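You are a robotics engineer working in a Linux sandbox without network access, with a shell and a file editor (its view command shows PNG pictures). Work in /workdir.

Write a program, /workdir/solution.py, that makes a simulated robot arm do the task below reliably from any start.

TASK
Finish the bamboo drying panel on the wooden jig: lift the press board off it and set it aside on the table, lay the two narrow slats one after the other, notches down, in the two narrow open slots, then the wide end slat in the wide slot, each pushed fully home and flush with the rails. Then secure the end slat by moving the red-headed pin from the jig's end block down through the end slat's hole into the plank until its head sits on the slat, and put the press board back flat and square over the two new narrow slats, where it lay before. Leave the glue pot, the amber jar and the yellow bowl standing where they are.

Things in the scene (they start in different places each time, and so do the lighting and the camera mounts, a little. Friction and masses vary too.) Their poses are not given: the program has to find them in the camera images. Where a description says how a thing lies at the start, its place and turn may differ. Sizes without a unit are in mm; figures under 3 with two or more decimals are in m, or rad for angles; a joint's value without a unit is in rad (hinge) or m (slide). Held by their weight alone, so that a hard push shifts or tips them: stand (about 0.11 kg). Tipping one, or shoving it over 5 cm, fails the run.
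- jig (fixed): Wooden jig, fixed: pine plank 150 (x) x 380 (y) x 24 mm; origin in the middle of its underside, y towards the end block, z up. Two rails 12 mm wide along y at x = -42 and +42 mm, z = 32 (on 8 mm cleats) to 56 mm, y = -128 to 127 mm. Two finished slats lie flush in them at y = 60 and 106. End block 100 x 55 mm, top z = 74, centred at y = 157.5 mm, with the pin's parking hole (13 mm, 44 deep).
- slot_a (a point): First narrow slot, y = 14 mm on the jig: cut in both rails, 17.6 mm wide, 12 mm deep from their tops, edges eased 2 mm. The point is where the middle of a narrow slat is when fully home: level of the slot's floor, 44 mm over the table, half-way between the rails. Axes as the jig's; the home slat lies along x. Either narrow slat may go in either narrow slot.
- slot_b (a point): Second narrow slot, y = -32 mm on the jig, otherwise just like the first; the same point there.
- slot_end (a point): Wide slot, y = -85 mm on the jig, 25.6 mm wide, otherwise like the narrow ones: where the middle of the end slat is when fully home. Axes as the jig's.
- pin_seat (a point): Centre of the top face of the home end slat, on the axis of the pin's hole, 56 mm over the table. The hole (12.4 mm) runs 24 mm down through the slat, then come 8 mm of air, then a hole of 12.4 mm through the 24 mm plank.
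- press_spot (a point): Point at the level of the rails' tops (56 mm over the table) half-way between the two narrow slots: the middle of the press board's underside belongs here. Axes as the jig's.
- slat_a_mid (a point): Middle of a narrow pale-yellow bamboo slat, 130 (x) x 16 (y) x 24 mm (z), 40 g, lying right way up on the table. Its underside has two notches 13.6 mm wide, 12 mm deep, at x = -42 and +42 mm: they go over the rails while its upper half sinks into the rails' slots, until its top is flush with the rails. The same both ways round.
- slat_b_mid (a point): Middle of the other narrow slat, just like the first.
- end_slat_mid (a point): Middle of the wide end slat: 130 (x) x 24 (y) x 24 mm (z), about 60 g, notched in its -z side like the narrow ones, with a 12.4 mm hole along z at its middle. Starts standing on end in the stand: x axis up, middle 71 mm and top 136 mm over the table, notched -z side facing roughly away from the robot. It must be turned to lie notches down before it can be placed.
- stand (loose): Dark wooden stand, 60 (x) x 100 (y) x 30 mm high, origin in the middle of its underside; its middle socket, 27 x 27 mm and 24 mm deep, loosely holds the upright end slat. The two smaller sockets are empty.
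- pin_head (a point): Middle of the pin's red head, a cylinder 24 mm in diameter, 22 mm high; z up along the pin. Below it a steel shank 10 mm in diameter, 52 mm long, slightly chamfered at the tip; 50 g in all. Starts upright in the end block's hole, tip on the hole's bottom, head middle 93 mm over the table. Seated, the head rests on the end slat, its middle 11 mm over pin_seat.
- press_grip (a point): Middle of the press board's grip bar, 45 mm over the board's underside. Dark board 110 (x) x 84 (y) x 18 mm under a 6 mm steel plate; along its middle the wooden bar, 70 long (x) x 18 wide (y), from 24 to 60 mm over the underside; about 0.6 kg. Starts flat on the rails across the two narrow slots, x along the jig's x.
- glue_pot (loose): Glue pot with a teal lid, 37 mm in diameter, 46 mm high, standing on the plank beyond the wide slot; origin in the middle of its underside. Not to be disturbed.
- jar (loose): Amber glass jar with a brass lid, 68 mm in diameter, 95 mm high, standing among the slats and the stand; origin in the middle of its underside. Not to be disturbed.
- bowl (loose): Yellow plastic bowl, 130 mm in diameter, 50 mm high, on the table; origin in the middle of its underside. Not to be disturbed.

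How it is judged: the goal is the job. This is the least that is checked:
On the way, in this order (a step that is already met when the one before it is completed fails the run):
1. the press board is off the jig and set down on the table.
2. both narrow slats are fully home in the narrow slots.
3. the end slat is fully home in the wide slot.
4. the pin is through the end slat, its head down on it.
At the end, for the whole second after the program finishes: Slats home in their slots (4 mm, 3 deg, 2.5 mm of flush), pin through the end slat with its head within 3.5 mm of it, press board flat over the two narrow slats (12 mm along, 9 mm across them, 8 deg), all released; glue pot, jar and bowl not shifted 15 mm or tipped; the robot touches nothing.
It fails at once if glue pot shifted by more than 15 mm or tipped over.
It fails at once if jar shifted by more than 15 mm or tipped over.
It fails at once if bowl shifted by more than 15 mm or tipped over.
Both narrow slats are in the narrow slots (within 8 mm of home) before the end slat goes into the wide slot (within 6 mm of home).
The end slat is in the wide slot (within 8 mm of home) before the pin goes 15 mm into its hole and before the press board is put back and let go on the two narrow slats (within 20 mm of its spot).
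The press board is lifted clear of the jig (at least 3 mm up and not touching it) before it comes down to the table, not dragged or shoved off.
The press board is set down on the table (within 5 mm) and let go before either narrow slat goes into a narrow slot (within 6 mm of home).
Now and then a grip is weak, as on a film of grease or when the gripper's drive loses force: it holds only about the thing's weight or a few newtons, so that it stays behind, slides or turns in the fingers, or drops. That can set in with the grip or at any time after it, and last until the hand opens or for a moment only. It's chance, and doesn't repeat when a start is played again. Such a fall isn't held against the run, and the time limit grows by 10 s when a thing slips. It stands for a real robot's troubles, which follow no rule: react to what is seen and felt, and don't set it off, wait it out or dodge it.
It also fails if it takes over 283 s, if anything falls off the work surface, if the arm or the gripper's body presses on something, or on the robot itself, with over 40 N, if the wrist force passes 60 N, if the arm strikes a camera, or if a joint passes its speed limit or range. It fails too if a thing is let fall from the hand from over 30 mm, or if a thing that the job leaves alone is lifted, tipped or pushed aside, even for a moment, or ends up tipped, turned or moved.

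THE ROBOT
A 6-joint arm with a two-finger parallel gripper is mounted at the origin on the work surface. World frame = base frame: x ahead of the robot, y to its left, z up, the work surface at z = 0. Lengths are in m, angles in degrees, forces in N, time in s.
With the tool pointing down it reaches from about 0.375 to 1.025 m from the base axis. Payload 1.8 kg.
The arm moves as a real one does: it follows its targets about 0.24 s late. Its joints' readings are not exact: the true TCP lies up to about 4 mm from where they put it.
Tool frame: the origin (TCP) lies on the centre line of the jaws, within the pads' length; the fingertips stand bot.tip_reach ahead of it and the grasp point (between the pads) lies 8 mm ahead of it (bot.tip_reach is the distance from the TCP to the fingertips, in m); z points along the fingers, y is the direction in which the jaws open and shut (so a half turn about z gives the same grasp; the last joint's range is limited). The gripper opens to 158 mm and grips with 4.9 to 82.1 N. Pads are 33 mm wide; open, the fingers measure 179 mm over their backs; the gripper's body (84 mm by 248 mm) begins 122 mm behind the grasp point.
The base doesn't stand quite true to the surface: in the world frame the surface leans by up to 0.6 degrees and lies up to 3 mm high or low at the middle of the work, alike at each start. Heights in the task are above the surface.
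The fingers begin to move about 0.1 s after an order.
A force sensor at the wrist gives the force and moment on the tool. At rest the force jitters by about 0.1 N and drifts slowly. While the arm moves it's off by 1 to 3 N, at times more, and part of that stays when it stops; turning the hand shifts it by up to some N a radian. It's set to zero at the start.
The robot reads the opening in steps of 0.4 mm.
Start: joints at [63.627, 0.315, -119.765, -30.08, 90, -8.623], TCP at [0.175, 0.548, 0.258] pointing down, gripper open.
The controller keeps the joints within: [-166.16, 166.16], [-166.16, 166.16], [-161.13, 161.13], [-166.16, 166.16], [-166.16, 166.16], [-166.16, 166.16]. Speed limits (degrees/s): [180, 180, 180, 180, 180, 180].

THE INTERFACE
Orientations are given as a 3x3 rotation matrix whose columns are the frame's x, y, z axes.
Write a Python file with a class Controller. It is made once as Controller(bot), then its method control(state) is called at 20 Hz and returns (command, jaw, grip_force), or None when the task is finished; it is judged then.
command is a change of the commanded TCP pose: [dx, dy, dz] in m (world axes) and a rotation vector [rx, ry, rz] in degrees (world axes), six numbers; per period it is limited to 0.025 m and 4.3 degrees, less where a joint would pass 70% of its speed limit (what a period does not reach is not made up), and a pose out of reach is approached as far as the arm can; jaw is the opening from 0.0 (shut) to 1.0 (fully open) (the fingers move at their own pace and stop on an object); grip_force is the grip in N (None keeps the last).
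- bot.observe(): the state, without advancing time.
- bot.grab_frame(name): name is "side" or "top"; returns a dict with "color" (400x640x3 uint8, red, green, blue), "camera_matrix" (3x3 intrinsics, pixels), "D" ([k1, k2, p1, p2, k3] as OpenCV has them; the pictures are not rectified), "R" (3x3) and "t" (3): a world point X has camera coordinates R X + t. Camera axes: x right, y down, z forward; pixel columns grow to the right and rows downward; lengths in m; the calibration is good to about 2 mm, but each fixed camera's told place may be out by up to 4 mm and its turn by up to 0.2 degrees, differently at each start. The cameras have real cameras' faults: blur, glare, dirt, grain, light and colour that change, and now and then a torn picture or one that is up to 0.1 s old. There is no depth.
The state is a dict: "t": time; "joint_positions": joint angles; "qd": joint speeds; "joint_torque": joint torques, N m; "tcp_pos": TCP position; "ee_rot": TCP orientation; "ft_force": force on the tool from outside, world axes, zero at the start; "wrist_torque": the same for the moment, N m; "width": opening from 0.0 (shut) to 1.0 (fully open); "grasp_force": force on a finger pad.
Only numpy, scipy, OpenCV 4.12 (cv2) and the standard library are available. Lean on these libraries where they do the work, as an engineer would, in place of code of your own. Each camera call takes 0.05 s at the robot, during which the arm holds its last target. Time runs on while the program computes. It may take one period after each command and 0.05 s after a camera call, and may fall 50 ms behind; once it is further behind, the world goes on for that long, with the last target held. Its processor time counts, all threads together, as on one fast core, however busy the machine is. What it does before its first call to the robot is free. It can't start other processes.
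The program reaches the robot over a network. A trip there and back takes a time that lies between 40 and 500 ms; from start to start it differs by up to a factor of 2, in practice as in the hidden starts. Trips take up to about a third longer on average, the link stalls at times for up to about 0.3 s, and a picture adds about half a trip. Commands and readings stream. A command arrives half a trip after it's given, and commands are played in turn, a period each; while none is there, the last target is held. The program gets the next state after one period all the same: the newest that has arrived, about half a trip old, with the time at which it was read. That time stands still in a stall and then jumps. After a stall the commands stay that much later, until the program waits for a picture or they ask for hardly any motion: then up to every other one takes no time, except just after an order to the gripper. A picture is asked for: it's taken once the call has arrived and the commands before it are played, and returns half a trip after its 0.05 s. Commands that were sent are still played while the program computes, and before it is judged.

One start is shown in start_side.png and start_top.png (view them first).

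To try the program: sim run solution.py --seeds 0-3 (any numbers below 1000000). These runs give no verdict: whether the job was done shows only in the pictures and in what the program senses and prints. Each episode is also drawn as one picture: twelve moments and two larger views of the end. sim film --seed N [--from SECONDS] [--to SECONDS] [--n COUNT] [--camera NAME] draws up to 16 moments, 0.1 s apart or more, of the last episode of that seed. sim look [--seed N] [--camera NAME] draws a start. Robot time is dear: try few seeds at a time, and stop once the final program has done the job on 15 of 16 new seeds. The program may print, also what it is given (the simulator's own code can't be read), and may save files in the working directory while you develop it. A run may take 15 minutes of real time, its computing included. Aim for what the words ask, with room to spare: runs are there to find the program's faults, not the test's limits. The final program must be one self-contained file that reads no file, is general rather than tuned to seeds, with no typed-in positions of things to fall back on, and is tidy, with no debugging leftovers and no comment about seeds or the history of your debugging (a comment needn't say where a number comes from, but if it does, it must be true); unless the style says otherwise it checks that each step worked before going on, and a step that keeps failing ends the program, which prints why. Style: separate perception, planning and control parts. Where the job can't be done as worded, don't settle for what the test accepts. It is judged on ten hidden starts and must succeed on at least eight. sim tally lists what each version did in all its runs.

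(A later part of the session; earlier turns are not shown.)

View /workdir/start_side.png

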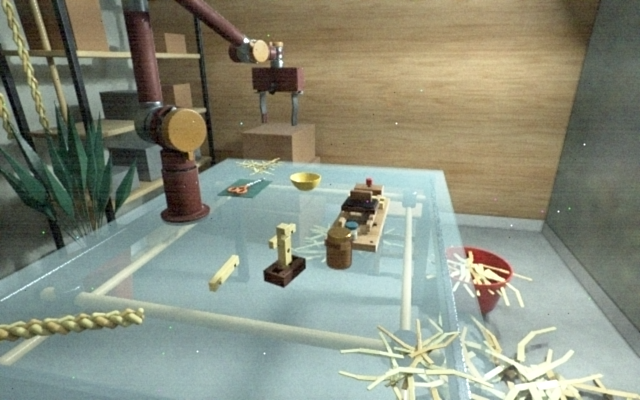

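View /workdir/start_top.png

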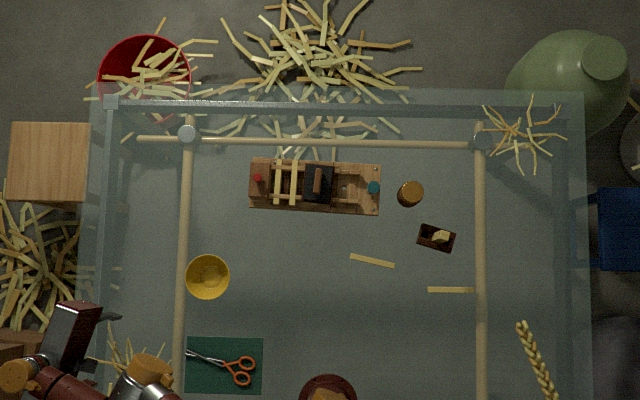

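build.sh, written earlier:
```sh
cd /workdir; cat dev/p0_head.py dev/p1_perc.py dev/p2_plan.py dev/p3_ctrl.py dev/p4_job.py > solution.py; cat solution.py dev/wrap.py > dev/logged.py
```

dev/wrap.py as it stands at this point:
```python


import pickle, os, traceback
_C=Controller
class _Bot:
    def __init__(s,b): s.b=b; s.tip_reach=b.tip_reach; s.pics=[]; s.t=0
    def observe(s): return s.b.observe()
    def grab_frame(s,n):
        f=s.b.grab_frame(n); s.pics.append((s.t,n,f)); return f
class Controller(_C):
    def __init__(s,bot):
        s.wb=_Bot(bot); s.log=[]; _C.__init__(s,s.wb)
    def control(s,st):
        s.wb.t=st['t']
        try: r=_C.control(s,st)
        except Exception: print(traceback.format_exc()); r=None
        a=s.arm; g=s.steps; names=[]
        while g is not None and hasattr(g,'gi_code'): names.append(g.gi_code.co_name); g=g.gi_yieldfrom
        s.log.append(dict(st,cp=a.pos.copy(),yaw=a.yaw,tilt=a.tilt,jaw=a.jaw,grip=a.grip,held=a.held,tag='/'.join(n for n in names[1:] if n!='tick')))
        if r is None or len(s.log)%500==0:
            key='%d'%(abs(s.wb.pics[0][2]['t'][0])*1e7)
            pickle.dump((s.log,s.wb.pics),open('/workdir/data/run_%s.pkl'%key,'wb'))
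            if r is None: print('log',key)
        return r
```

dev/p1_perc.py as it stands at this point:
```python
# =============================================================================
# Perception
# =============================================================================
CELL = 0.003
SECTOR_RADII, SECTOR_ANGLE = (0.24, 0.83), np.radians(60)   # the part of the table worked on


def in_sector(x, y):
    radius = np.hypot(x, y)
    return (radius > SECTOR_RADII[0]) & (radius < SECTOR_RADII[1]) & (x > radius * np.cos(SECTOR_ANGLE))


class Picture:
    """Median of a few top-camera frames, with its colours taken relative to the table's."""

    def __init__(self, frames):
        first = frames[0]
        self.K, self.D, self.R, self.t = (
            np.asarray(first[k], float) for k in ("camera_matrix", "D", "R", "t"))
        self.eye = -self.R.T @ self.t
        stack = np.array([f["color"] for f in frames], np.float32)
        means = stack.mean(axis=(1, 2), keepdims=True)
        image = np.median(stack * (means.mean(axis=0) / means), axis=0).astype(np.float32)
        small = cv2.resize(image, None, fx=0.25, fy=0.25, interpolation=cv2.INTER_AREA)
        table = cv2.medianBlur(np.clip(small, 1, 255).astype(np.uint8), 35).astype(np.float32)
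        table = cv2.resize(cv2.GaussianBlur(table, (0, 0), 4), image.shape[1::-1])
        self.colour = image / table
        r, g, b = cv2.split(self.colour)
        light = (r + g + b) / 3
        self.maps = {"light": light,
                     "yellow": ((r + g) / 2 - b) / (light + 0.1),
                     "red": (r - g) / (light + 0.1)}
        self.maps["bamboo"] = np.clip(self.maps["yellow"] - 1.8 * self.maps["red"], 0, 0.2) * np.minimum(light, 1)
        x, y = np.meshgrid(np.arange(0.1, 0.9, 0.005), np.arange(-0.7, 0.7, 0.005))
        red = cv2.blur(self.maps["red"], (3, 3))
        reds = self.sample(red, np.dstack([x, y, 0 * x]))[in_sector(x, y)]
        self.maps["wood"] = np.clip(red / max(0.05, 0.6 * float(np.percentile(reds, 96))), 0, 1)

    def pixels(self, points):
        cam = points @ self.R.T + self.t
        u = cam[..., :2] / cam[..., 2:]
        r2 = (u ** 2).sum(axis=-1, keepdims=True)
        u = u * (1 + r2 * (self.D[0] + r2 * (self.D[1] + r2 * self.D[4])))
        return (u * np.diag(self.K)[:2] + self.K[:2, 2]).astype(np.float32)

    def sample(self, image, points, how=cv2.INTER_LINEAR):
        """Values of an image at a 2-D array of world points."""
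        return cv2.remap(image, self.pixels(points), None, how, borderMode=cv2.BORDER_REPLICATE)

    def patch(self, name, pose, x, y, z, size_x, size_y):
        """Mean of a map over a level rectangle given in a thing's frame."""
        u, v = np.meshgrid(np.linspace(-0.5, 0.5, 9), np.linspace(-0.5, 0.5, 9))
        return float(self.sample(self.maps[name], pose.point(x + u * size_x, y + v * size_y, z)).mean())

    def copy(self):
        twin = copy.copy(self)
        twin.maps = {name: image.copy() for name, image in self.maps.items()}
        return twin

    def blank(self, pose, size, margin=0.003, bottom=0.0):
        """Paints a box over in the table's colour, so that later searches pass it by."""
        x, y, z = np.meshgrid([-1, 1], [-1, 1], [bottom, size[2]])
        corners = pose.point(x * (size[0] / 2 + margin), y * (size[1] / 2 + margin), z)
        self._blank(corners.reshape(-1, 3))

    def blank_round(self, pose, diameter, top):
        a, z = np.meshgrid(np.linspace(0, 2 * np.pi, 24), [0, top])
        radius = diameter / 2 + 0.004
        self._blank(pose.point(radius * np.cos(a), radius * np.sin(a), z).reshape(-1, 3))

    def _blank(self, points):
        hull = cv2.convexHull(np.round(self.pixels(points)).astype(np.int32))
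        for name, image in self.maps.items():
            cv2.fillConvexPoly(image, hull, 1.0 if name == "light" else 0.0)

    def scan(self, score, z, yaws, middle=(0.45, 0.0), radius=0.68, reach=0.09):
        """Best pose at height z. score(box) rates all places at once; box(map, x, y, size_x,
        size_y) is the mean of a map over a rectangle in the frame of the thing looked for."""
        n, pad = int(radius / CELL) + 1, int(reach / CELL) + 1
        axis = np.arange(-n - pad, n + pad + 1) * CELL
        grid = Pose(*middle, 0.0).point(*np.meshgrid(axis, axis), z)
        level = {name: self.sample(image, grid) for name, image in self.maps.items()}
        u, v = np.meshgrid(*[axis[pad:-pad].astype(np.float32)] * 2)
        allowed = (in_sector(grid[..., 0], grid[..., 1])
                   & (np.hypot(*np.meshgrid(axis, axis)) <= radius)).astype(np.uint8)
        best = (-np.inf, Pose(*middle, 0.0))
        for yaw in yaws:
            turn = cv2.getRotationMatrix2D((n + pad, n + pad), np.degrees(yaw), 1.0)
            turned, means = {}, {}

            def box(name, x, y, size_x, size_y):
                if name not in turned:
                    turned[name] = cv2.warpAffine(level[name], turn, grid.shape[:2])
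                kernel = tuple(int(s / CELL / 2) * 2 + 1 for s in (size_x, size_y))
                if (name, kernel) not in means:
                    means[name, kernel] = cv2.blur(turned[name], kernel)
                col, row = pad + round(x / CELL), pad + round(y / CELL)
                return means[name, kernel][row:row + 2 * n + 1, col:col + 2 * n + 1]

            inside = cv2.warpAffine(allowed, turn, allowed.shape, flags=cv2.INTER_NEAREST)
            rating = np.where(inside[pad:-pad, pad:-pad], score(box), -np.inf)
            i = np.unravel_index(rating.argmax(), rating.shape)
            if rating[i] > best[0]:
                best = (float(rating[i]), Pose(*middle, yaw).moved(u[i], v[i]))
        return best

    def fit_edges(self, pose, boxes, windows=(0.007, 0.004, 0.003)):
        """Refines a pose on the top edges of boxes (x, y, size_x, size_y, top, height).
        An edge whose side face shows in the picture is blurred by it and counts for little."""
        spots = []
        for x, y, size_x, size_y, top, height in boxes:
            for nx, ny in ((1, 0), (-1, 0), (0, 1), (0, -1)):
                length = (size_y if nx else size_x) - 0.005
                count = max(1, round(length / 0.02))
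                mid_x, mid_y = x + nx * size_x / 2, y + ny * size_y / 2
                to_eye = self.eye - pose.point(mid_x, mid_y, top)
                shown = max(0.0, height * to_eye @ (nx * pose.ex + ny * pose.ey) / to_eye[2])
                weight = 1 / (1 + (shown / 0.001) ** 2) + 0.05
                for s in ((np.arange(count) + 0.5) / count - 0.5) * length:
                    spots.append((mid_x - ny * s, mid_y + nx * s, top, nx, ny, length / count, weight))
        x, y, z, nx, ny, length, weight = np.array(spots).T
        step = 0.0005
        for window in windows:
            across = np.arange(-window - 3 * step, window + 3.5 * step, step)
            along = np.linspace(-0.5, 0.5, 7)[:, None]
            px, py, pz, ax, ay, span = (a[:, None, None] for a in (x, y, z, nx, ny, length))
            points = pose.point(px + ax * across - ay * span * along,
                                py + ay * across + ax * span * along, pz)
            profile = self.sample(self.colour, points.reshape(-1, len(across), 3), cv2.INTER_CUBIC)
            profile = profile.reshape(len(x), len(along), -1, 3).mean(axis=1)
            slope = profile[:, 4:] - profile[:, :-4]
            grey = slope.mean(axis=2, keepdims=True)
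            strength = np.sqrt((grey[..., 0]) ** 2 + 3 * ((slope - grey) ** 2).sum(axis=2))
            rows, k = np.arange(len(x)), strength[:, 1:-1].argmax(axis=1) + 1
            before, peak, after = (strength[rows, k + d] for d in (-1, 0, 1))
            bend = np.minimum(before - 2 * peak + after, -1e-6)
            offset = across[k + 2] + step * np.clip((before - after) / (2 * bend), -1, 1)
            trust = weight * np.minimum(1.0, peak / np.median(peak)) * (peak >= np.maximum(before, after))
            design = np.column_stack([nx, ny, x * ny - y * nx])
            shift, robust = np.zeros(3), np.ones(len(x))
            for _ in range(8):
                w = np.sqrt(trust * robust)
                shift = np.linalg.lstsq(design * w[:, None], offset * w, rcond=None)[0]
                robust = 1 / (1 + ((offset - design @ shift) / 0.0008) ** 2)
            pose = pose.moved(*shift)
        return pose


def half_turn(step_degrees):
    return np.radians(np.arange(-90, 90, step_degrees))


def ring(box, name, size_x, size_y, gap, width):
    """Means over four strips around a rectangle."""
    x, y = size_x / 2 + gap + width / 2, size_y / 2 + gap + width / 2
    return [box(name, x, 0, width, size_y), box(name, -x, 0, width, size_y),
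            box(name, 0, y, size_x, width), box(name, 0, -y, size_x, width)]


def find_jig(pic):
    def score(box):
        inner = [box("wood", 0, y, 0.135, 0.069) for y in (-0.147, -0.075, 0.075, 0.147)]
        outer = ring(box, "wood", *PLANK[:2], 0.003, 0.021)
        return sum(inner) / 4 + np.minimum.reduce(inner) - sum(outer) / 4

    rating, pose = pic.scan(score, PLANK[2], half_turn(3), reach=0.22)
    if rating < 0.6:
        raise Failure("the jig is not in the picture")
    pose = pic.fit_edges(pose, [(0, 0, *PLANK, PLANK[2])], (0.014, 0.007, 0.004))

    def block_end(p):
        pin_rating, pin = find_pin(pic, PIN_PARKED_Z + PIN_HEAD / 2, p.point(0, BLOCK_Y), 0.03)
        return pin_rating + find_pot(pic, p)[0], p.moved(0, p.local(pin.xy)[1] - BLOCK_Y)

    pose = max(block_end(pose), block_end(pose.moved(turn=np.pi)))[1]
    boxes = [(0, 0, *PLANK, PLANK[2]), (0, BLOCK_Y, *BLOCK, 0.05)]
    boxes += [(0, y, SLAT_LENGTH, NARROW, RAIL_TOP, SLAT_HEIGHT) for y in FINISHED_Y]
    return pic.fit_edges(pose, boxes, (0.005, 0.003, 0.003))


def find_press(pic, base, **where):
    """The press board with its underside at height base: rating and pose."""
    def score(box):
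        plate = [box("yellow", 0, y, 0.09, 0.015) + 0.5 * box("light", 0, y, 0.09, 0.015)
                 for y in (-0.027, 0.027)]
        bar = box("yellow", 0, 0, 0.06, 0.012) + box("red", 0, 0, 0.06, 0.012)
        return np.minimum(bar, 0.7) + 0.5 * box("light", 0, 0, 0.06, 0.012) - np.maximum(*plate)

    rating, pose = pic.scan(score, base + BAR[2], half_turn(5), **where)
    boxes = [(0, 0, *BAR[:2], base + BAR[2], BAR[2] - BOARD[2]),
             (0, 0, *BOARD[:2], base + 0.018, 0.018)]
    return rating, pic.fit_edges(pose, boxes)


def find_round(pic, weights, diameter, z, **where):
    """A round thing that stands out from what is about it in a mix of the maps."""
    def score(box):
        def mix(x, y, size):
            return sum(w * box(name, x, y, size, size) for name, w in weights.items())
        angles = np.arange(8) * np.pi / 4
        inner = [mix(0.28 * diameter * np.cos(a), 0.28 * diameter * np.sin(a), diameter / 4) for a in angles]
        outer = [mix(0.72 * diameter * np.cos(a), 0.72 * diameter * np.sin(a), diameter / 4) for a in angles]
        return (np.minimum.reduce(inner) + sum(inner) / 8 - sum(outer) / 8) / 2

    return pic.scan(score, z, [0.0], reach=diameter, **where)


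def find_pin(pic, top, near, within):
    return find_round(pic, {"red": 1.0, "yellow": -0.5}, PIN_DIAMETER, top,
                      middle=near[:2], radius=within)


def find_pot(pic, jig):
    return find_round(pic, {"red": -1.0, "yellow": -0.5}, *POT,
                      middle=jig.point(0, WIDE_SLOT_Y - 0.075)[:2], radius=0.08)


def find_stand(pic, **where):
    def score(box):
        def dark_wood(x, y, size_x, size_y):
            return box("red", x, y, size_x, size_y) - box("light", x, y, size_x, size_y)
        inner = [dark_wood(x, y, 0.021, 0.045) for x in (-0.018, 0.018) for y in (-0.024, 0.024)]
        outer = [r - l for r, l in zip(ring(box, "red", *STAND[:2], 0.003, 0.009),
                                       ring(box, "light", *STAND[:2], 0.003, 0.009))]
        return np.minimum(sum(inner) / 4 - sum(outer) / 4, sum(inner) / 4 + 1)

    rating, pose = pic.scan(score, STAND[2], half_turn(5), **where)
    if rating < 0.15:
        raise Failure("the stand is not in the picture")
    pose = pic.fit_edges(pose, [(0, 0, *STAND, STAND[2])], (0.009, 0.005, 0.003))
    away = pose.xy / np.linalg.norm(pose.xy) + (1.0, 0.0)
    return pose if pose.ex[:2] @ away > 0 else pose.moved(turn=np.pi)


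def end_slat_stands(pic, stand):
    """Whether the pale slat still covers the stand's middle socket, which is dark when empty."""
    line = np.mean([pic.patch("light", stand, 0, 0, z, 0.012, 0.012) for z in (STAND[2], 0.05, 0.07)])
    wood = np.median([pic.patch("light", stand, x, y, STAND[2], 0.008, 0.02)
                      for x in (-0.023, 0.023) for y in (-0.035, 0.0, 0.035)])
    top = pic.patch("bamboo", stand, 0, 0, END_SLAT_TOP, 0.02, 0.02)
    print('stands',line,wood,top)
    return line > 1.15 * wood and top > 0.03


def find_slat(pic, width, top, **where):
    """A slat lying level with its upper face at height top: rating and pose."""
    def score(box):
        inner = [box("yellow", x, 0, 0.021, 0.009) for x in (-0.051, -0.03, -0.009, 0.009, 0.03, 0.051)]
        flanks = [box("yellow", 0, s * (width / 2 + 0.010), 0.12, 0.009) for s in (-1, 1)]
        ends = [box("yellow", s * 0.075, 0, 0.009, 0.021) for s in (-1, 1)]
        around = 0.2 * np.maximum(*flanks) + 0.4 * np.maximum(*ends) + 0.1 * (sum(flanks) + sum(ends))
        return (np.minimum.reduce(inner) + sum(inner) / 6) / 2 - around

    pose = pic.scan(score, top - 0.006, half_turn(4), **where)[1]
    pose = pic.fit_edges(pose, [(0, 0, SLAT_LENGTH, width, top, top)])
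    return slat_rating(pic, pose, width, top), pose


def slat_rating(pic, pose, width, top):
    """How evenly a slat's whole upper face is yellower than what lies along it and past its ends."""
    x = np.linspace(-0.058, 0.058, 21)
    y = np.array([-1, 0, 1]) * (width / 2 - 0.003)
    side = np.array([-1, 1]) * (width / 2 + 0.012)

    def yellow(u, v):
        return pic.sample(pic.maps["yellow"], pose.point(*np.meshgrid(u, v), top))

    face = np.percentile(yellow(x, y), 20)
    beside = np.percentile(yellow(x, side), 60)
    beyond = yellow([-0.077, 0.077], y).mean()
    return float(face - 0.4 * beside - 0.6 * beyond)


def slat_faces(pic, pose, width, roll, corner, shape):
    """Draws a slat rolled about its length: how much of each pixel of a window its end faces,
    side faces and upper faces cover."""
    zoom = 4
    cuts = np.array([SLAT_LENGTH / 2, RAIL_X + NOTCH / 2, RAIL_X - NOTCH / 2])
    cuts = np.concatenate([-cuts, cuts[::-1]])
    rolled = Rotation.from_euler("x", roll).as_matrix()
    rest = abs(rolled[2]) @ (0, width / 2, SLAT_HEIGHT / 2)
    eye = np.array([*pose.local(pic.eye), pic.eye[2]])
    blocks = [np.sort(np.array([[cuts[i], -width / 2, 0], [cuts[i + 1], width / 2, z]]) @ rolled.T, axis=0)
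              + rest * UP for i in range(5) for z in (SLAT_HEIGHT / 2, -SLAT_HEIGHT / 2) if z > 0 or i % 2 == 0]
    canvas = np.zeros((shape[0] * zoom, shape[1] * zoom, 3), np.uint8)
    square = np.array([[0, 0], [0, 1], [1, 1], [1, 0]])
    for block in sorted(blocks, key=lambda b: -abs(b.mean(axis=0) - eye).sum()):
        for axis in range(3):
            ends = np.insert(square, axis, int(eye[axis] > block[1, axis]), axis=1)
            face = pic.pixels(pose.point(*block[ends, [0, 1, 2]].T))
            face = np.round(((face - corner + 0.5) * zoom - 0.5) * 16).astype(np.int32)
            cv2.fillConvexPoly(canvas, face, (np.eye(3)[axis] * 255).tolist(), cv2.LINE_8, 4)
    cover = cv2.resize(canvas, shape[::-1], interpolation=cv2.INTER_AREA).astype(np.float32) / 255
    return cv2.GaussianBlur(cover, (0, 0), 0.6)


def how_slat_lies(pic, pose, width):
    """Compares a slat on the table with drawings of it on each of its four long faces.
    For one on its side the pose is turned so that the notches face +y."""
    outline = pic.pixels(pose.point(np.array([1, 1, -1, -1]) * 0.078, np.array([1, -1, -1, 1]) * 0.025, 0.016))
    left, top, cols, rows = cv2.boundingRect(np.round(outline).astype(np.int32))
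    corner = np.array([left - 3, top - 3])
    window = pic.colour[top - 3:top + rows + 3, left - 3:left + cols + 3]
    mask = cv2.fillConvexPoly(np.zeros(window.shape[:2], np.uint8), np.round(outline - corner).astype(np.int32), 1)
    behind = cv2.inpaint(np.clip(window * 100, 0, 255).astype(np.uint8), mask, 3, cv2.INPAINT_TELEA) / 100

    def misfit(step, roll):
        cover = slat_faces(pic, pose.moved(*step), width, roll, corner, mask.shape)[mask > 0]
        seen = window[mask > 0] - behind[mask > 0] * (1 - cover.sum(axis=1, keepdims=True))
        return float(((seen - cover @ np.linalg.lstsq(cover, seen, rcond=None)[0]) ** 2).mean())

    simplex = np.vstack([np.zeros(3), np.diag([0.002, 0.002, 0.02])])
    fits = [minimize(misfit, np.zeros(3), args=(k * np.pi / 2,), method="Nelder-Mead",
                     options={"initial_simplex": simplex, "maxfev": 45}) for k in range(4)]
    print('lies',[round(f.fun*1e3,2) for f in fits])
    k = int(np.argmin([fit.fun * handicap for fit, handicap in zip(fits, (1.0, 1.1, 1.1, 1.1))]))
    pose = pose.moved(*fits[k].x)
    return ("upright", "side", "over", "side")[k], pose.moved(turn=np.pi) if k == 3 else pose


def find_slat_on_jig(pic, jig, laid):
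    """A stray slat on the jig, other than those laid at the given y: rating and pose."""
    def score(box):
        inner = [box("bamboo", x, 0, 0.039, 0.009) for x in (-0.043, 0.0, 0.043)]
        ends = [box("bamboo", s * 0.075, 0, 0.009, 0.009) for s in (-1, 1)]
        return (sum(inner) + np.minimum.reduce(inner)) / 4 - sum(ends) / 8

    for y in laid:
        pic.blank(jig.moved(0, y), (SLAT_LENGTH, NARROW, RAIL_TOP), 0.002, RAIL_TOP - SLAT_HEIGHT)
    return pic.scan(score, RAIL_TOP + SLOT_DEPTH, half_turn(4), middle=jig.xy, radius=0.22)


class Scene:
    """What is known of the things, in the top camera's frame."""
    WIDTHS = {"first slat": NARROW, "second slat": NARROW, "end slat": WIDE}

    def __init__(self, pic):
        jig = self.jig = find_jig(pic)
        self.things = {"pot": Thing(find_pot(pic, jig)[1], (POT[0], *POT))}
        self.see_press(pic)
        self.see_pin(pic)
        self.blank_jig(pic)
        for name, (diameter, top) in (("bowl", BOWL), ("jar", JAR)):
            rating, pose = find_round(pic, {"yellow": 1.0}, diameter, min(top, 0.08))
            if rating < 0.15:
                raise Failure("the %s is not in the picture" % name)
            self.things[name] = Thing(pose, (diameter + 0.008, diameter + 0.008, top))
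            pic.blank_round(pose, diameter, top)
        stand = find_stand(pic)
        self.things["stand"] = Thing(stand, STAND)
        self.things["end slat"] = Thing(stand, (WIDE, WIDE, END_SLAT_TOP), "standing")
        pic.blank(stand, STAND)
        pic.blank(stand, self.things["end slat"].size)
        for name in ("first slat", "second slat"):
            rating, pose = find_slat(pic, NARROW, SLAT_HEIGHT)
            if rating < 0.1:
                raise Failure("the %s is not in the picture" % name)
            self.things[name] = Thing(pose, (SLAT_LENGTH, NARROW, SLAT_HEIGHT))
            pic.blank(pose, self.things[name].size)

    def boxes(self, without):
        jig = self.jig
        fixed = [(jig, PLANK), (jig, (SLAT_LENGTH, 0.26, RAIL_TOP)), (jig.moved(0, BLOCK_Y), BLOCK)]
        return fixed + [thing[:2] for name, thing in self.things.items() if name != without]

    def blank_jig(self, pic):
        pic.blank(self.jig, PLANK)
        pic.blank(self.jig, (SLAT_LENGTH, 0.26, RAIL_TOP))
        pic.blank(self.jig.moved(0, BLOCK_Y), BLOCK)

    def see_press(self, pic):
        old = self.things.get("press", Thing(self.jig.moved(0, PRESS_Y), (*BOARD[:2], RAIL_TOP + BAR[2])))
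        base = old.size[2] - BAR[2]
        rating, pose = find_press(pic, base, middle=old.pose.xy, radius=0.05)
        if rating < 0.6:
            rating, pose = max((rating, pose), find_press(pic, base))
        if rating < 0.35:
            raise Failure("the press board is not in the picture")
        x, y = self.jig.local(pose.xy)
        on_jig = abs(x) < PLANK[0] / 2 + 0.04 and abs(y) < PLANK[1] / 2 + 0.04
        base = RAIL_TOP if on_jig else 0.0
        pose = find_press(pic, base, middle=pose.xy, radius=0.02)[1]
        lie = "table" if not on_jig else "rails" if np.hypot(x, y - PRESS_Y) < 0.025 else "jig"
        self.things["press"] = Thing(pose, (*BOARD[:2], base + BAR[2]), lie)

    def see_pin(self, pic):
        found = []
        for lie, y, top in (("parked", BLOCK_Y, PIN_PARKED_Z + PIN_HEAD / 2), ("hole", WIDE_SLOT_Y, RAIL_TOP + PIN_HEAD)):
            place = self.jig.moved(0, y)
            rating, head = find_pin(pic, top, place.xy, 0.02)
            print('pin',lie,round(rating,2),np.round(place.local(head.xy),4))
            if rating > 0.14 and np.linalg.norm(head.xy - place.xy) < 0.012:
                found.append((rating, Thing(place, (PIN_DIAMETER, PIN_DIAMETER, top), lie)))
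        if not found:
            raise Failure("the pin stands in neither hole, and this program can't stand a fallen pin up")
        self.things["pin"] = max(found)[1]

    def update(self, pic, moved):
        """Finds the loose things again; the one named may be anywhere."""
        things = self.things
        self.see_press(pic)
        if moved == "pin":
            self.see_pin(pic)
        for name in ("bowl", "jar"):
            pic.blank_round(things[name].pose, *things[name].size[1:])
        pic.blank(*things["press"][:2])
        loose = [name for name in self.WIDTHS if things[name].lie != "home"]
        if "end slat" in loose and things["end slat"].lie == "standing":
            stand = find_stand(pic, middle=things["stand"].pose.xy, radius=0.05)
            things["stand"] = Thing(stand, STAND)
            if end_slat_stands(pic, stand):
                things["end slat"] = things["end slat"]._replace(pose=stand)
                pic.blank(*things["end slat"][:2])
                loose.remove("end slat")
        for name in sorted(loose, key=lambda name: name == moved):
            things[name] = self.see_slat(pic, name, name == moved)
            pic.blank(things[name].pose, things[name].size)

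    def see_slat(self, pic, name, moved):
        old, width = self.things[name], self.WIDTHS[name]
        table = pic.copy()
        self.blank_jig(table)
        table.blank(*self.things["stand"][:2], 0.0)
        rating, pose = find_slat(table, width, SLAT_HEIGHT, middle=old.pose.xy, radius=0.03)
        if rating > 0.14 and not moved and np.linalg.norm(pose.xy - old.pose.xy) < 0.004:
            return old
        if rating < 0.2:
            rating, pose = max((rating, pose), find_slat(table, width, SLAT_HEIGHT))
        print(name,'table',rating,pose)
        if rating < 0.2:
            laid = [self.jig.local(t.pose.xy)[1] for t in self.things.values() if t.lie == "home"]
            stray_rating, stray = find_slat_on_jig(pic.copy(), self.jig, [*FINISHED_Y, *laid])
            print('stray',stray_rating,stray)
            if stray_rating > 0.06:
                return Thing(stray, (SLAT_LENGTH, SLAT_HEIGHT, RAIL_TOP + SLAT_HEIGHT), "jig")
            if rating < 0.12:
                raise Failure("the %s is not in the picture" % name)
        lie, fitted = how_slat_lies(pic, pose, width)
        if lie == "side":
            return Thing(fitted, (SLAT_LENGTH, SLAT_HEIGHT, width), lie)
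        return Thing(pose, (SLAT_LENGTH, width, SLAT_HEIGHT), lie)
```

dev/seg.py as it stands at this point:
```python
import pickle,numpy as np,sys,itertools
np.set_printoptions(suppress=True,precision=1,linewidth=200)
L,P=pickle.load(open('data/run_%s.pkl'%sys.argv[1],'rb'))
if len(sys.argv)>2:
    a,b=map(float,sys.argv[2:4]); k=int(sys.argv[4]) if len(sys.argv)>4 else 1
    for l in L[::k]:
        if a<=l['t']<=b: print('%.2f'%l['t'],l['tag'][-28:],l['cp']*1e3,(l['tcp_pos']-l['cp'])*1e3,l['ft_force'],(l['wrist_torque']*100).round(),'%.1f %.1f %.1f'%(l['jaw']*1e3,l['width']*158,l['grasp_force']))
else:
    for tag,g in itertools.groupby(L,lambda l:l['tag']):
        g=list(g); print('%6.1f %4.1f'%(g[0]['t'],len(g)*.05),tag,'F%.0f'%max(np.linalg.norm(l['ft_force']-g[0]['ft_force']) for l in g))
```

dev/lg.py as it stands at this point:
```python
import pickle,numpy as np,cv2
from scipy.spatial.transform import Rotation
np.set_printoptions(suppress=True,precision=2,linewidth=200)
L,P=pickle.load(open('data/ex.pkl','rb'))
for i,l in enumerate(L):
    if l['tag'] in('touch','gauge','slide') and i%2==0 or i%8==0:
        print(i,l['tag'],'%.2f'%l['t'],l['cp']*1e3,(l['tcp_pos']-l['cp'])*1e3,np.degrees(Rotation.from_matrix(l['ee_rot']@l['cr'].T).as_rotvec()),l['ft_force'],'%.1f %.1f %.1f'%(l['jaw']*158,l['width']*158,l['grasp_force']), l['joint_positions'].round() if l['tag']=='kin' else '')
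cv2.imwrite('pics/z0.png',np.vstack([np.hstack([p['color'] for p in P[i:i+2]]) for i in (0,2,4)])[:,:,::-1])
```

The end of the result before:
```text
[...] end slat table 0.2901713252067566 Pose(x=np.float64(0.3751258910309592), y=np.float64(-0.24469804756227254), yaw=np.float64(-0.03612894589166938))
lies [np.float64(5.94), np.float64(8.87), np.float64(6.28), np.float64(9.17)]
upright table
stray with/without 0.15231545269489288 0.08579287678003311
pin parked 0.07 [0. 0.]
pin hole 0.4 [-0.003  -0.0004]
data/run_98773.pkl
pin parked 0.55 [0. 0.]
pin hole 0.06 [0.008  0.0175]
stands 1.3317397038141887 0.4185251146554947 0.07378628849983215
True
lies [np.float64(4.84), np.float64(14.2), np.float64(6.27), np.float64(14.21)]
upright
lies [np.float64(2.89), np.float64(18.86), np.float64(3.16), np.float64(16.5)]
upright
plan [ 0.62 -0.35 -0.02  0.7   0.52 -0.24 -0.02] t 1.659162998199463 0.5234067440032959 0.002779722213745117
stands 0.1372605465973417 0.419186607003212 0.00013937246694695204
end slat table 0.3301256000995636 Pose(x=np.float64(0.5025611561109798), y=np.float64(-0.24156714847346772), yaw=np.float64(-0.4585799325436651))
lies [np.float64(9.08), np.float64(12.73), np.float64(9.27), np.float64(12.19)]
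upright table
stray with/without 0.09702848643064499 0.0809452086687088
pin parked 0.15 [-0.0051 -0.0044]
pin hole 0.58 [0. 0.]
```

```bash
cd /workdir; sed -i 's/top > 0.03/top > 0.015/; s/if rating > 0.14 and np.linalg.norm(head/if rating > 0.18 and np.linalg.norm(head/' dev/p1_perc.py
python3 - <<'E'
s=open('dev/wrap.py').read()
s=s.replace("        if r is None or len","""        if r is not None and INJECT:
            tag,delay=INJECT[0]
            if s.log[-1]['tag'].endswith(tag) and a.held or s.cnt: s.cnt+=1
            if s.cnt>delay*20: r=(r[0],(s.w+.008)/.158,r[2])
            else: s.w=a.width
            if s.cnt>delay*20+5: print('INJECTED',st['t']); INJECT.pop(0); s.cnt=0
        if r is None or len""").replace("s.log=[];","s.log=[]; s.cnt=0;").replace("_C=Controller","_C=Controller\nINJECT=[]")
open('dev/wrap.py','w').write(s)
E
cat > dev/inj.sh <<'E'
# usage: inj.sh seed "list"
cd /workdir; sed "s#^INJECT=.*#INJECT=$2#" dev/logged.py > dev/inj_$1.py; sim run dev/inj_$1.py --seeds $1 > /tmp/inj_$1.txt 2>&1
E
sh dev/build.sh; mkdir -p data/old; mv data/run_* data/old/
sh dev/inj.sh 7 "[('fit_slat/travel/move',0.6)]" & sh dev/inj.sh 8 "[('fit_slat/travel/move',1.5)]" &  sh dev/inj.sh 10 "[('quarter_turn/travel/move',0.9)]" & wait; cat /tmp/inj_7.txt /tmp/inj_8.txt /tmp/inj_10.txt | sed 's/np.float64//g'
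```

```text
seed 7: stopped at 303.01 s: out of time (303.01 s, 4.3 s of it while the program computed)
  peaks (forces smoothed over 0.04 s; joint_speed as a share of its limit): {'wrist_N': 33.67, 'joint_speed': 0.55}
  printed:
    pin parked 0.55 [ 0.0005 -0.003 ]
    pin hole 0.04 [ 0.0099 -0.0045]
    == 18.0 press remove_press
    press down 0.0010356284355493989 5.040421615342691
    shift [ 0.0018261  -0.00014264] 0.000261014031814992
    == 46.7 end slat right_slat
    end slat lies standing
    plan [ 0.48 -0.28 -0.37  0.44  0.61 -0.15 -0.37]
    laid -0.001453144511421832
    end slat table 0.30342188477516174 Pose(x=(0.6086687901261489), y=(-0.14739994187340794), yaw=(-0.32953835563510836))
    lies [(7.96), (11.19), (8.28), (10.09)]
    end slat lies upright
    == 75.2 first slat fit_slat
    first slat lies upright
    INJECTED 85.3333
    Setback with the first slat at 85 s: the thing has left the fingers.
    first slat table 0.3024776875972748 Pose(x=(0.45081179241158853), y=(-0.09407589013095861), yaw=(1.0036318544363234))
    lies [(3.94), (12.35), (4.63), (11.62)]
    == 89.9 first slat fit_slat
    first slat lies upright
    first slat try 0.0 0.0 8.8 [2.9 1.5]
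    first slat try -0.0014 0.0 8.5 [1.8 1.5]
    first slat try 0.0014 0.0 8.3 [2.  1.5]
    first slat try -0.0028 0.0 9.8 [1.8 1.5]
    first slat try 0.0028 0.0 8.4 [3.2 1.5]
    first slat try -0.0042 0.0 8.3 [0.2 1.5]
    first slat try 0.0042 0.0 8.4 [5.  1.6]
    first slat try -0.0056 0.0 8.3 [-1.1  1.5]
    first slat try 0.0056 0.0 8.6 [5.3 1.7]
    Setback with the first slat at 151 s: the first slat does not go into its slot.
    first slat table 0.08206400275230408 Pose(x=(0.7838790082663709), y=(0.008001384657266714), yaw=(0.8233848324298593))
    stray 0.07632926851511002 Pose(x=(0.5067283320255377), y=(0.16885195992645158), yaw=(-0.03490658503988659))
    == 157.9 first slat fit_slat
    first slat lies jig
    plan None
    stray top 0.07925598082809618 0.0692806698093052
    first slat table 0.22859486937522888 Pose(x=(0.670725233238909), y=(-0.016211445083071666), yaw=(-0.0138876168319332))
    lies [(11.66), (22.9), (12.01), (22.22)]
    first slat lies upright
    first slat try 0.0 0.0 11.0 [1.8 0.6]
    first slat try -0.0014 0.0 12.5 [0.3 2.3]
    first slat try 0.0014 0.0 2.3 [0.2 0.2]
    pushed 0.4
    == 232.4 second slat fit_slat
    second slat lies upright
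    second slat try 0.0 0.0 12.0 [0.7 1.7]
    second slat try -0.0014 0.0 6.4 [1.5 2.3]
    second slat try 0.0014 0.0 4.2 [2.6 2. ]
    pushed 0.4
    == 270.7 end slat fit_slat
    end slat lies upright
    end slat try 0.0 0.0 17.7 [1.6 2.1]
    end slat try -0.0014 0.0 7.6 [-0.7  0. ]
    end slat try 0.0014 0.0 6.1 [-0.3  0.1]
    end slat try -0.0028 0.0 5.8 [-0.1  0. ]
    end slat try 0.0028 0.0 5.8 [0.  0.1]
    end slat try -0.0042 0.0 5.7 [-0.1  0. ]
seed 7 drawn, picture: /workdir/pics/film_25_7.png
1 run
seed 8: ran (259.12 s, 4.42 s of it while the program computed)
  peaks (forces smoothed over 0.04 s; joint_speed as a share of its limit): {'wrist_N': 13.96, 'joint_speed': 0.54}
  printed:
    pin parked 0.59 [-0.0005 -0.003 ]
    pin hole 0.06 [ 0.0148 -0.0026]
    == 18.3 press remove_press
    press down 0.0010144489276952828 7.243764818158474
    shift [ 0.00017272 -0.00104685] 0.00025240449337293053
    == 45.7 end slat right_slat
    end slat lies standing
    plan [ 0.51 -0.5  -0.65  0.61  0.6  -0.39 -0.13]
    laid 8.15799280227264e-05
    end slat table 0.29726654291152954 Pose(x=(0.5973895075617658), y=(-0.3891239790815672), yaw=(-0.09373992862517258))
    lies [(36.52), (42.14), (37.77), (38.45)]
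    end slat lies upright
    == 73.3 first slat fit_slat
    first slat lies upright
    INJECTED 84.9583
    Setback with the first slat at 85 s: the thing has left the fingers.
    first slat table 0.10688837617635727 Pose(x=(0.25397960096901484), y=(0.4391595436806796), yaw=(-0.22847763270426516))
    stray 0.09983334690332413 Pose(x=(0.5640635597580791), y=(0.11842609998749859), yaw=(0.17453292519943295))
    == 89.5 first slat fit_slat
    first slat lies jig
    plan None
    stray top 0.07338068310908259 0.06418752719133533
    Setback with the first slat at 121 s: the fingers closed to 8.5 mm, not on 20 mm.
    first slat table 0.10295850038528442 Pose(x=(0.2654097567210984), y=(0.43876997429746306), yaw=(-0.22185153867055418))
    stray 0.10960475355386734 Pose(x=(0.5640635597580791), y=(0.11842609998749859), yaw=(0.17453292519943295))
    == 147.4 first slat fit_slat
    first slat lies jig
    plan None
    stray top 0.07328320888515573 0.06373519299505244
    Setback with the first slat at 179 s: the fingers closed to 9.2 mm, not on 20 mm.
    first slat table 0.06688087433576584 Pose(x=(0.2644316809130262), y=(0.43548517819678206), yaw=(-0.2722404009518736))
    stray 0.0851285383105278 Pose(x=(0.5609220988402553), y=(0.1117350914933539), yaw=(0.24434609527920614))
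    == 205.4 first slat fit_slat
    first slat lies jig
    plan None
    stray top 0.07226603298307195 0.06273337651271572
    Setback with the first slat at 238 s: the thing has left the fingers.
    first slat table 0.06046031787991524 Pose(x=(0.26603195449009476), y=(0.4433672078297209), yaw=(-0.3602083469760019))
    stray 0.10993623733520508 Pose(x=(0.5640635597580791), y=(0.11842609998749859), yaw=(0.17453292519943295))
    Stopped: the first slat failed 4 times, last because the thing has left the fingers.
    log 209863
seed 8 drawn, picture: /workdir/pics/film_23_8.png
1 run
seed 10: ran (167.87 s, 3.81 s of it while the program computed)
  peaks (forces smoothed over 0.04 s; joint_speed as a share of its limit): {'wrist_N': 13.51, 'joint_speed': 0.54}
  printed:
    pin parked 0.48 [-0.0023 -0.0036]
    pin hole 0.04 [ 0.0166 -0.0056]
    == 20.5 press remove_press
    press down 0.0012571123033287626 6.948300060397336
    shift [ 0.00053852 -0.00182795] 0.00024365099279190922
    == 44.1 end slat right_slat
    end slat lies standing
    plan [ 0.6  -0.25 -0.47  0.52  0.38  0.22  0.05]
    INJECTED 54.5583
    Setback with the end slat at 55 s: the thing has left the fingers.
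    stands 0.07899822480976582 0.39978840947151184 0.0001202127241413109
    end slat table 0.016707345843315125 Pose(x=(0.5963050259288796), y=(-0.24723108259833235), yaw=(-1.6001284645989902))
    stray 0.11890130490064621 Pose(x=(0.6050342557784436), y=(-0.01585850206768291), yaw=(-0.17453292519943295))
    == 58.3 end slat right_slat
    end slat lies jig
    plan None
    stray top 0.07721967079513013 None
    Setback with the end slat at 86 s: the thing has left the fingers.
    end slat table 0.012598630040884018 Pose(x=(0.6270967753384868), y=(-0.01802832098066866), yaw=(0.5154172461125923))
    stray 0.13541488349437714 Pose(x=(0.5970706056198419), y=(-0.011207661452103876), yaw=(-0.24434609527920614))
    == 90.3 end slat right_slat
    end slat lies jig
    plan None
    stray top 0.06480224491157545 0.05447652003624498
    Setback with the end slat at 123 s: the thing has left the fingers.
    end slat table 0.023623986169695854 Pose(x=(0.6074559036813312), y=(-0.03170314366422065), yaw=(0.0872387592199429))
    stray 0.1367315649986267 Pose(x=(0.5970706056198419), y=(-0.011207661452103876), yaw=(-0.24434609527920614))
    == 127.3 end slat right_slat
    end slat lies jig
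    plan None
    stray top 0.0648934199077539 0.05458940717000081
    Setback with the end slat at 161 s: the thing has left the fingers.
    end slat table 0.024434775114059448 Pose(x=(0.6243435858033842), y=(-0.02826239137244917), yaw=(0.15294984048381313))
    stray 0.1328168511390686 Pose(x=(0.5966919302192364), y=(-0.011341246546138911), yaw=(-0.17453292519943295))
    Stopped: the end slat failed 4 times, last because the thing has left the fingers.
    log 178321
seed 10 drawn, picture: /workdir/pics/film_24_10.png
1 run
```

```bash
cd /workdir; python3 dev/seg.py 78846 | awk '$2>1.15' | head -50; cat > dev/looks.py <<'E'
import pickle,sys,cv2,numpy as np
ims=[]
for a in sys.argv[1:]:
    key,idx=a.split(':')
    L,P=pickle.load(open('data/run_%s.pkl'%key,'rb')); ts=sorted({t for t,n,f in P})
    for i in idx.split(','):
        im=np.median([f['color'] for t,n,f in P if t==ts[int(i)] and n=='top'],axis=0).astype(np.uint8)[:,:,::-1]
        im=cv2.resize(im[120:300,170:490],None,fx=2.5,fy=2.5,interpolation=2); im=np.clip(im*(110/im.mean()),0,255).astype(np.uint8)
        cv2.putText(im,'%s %.0f'%(key,ts[int(i)]),(5,20),0,.6,(255,255,255)); ims.append(im)
if len(ims)%2: ims.append(ims[0]*0)
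cv2.imwrite('pics/z0.png',np.vstack([np.hstack(ims[i:i+2]) for i in range(0,len(ims),2)]))
E
python3 dev/looks.py 78846:2,3,4 209863:2,3 178321:1,2,3
```

View /workdir/pics/z0.png

```text
   2.8  1.8 gauge_along/reach_over/travel/move F5
   5.7  2.0 gauge_along/sink/settle F2
   7.7  6.2 gauge_along/feel/feel_down F3
  14.1  2.0 gauge_along/sink/settle F8
  16.1  1.2 gauge_along/gauge/squeeze F0
  21.1  2.0 attempt/remove_press/move_press/sink/settle F3
  26.7  2.0 attempt/remove_press/move_press/sink/settle F5
  28.7  5.8 attempt/remove_press/move_press/feel/feel_down F3
  36.4  1.9 gauge_across/reach_over/travel/move F6
  39.4  2.1 gauge_across/sink/settle F3
  41.4  1.2 gauge_across/gauge/squeeze F0
  43.3  2.1 gauge_across/gauge/settle F2
  47.8  2.2 attempt/right_slat/quarter_turn/travel/move F5
  51.4  2.0 attempt/right_slat/quarter_turn/settle F2
  56.4  2.1 attempt/right_slat/quarter_turn/travel/move F5
  59.0  1.3 attempt/right_slat/quarter_turn/move_z/move F3
  60.3  2.0 attempt/right_slat/quarter_turn/settle F2
  62.3  7.2 attempt/right_slat/quarter_turn/feel_down F2
  71.8  2.9 attempt/right_slat/look/travel/move F4
  75.2  2.8 attempt/fit_slat/take_slat/reach_over/travel/move F5
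  80.6  2.1 attempt/fit_slat/take_slat/sink/settle F2
  87.4  2.0 attempt/look/travel/move F4
  89.9  2.4 attempt/fit_slat/take_slat/reach_over/travel/move F4
  95.2  2.1 attempt/fit_slat/take_slat/sink/settle F3
  99.2  1.6 attempt/fit_slat/travel/move F4
 101.7  2.1 attempt/fit_slat/sink/settle F3
 103.8  4.9 attempt/fit_slat/feel/feel_down F10
 110.5  2.6 attempt/fit_slat/feel/feel_down F8
 114.8  1.3 attempt/fit_slat/feel/feel_down F7
 118.0  6.5 attempt/fit_slat/feel/feel_down F3
 126.4  1.5 attempt/fit_slat/feel/feel_down F7
 129.7  6.5 attempt/fit_slat/feel/feel_down F6
 138.2  1.4 attempt/fit_slat/feel/feel_down F6
 141.4  6.5 attempt/fit_slat/feel/feel_down F4
 151.5  2.0 attempt/settle F2
 155.8  1.5 attempt/look/travel/move F4
 157.9  1.5 attempt/fit_slat/right_slat/set_slat_aside/take_slat/reach_over/travel/move F4
 162.3  2.1 attempt/fit_slat/right_slat/set_slat_aside/take_slat/sink/settle F2
 164.3  7.2 attempt/fit_slat/right_slat/set_slat_aside/take_slat/feel/feel_down F2
 171.7  2.0 attempt/fit_slat/right_slat/set_slat_aside/take_slat/sink/settle F4
 174.2 10.5 attempt/fit_slat/right_slat/set_slat_aside/take_slat/feel/feel_down F1
 189.3  2.0 attempt/fit_slat/right_slat/set_slat_aside/sink/settle F3
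 191.3  2.9 attempt/fit_slat/right_slat/set_slat_aside/feel/feel_down F2
 196.3  2.5 attempt/fit_slat/right_slat/look/travel/move F4
 199.2  2.5 attempt/fit_slat/take_slat/reach_over/travel/move F4
 204.5  2.0 attempt/fit_slat/take_slat/sink/settle F2
 210.4  2.0 attempt/fit_slat/sink/settle F3
 212.4  3.8 attempt/fit_slat/feel/feel_down F7
 217.9  1.8 attempt/fit_slat/feel/feel_down F10
 221.5  2.1 attempt/fit_slat/feel/feel_down F12
```

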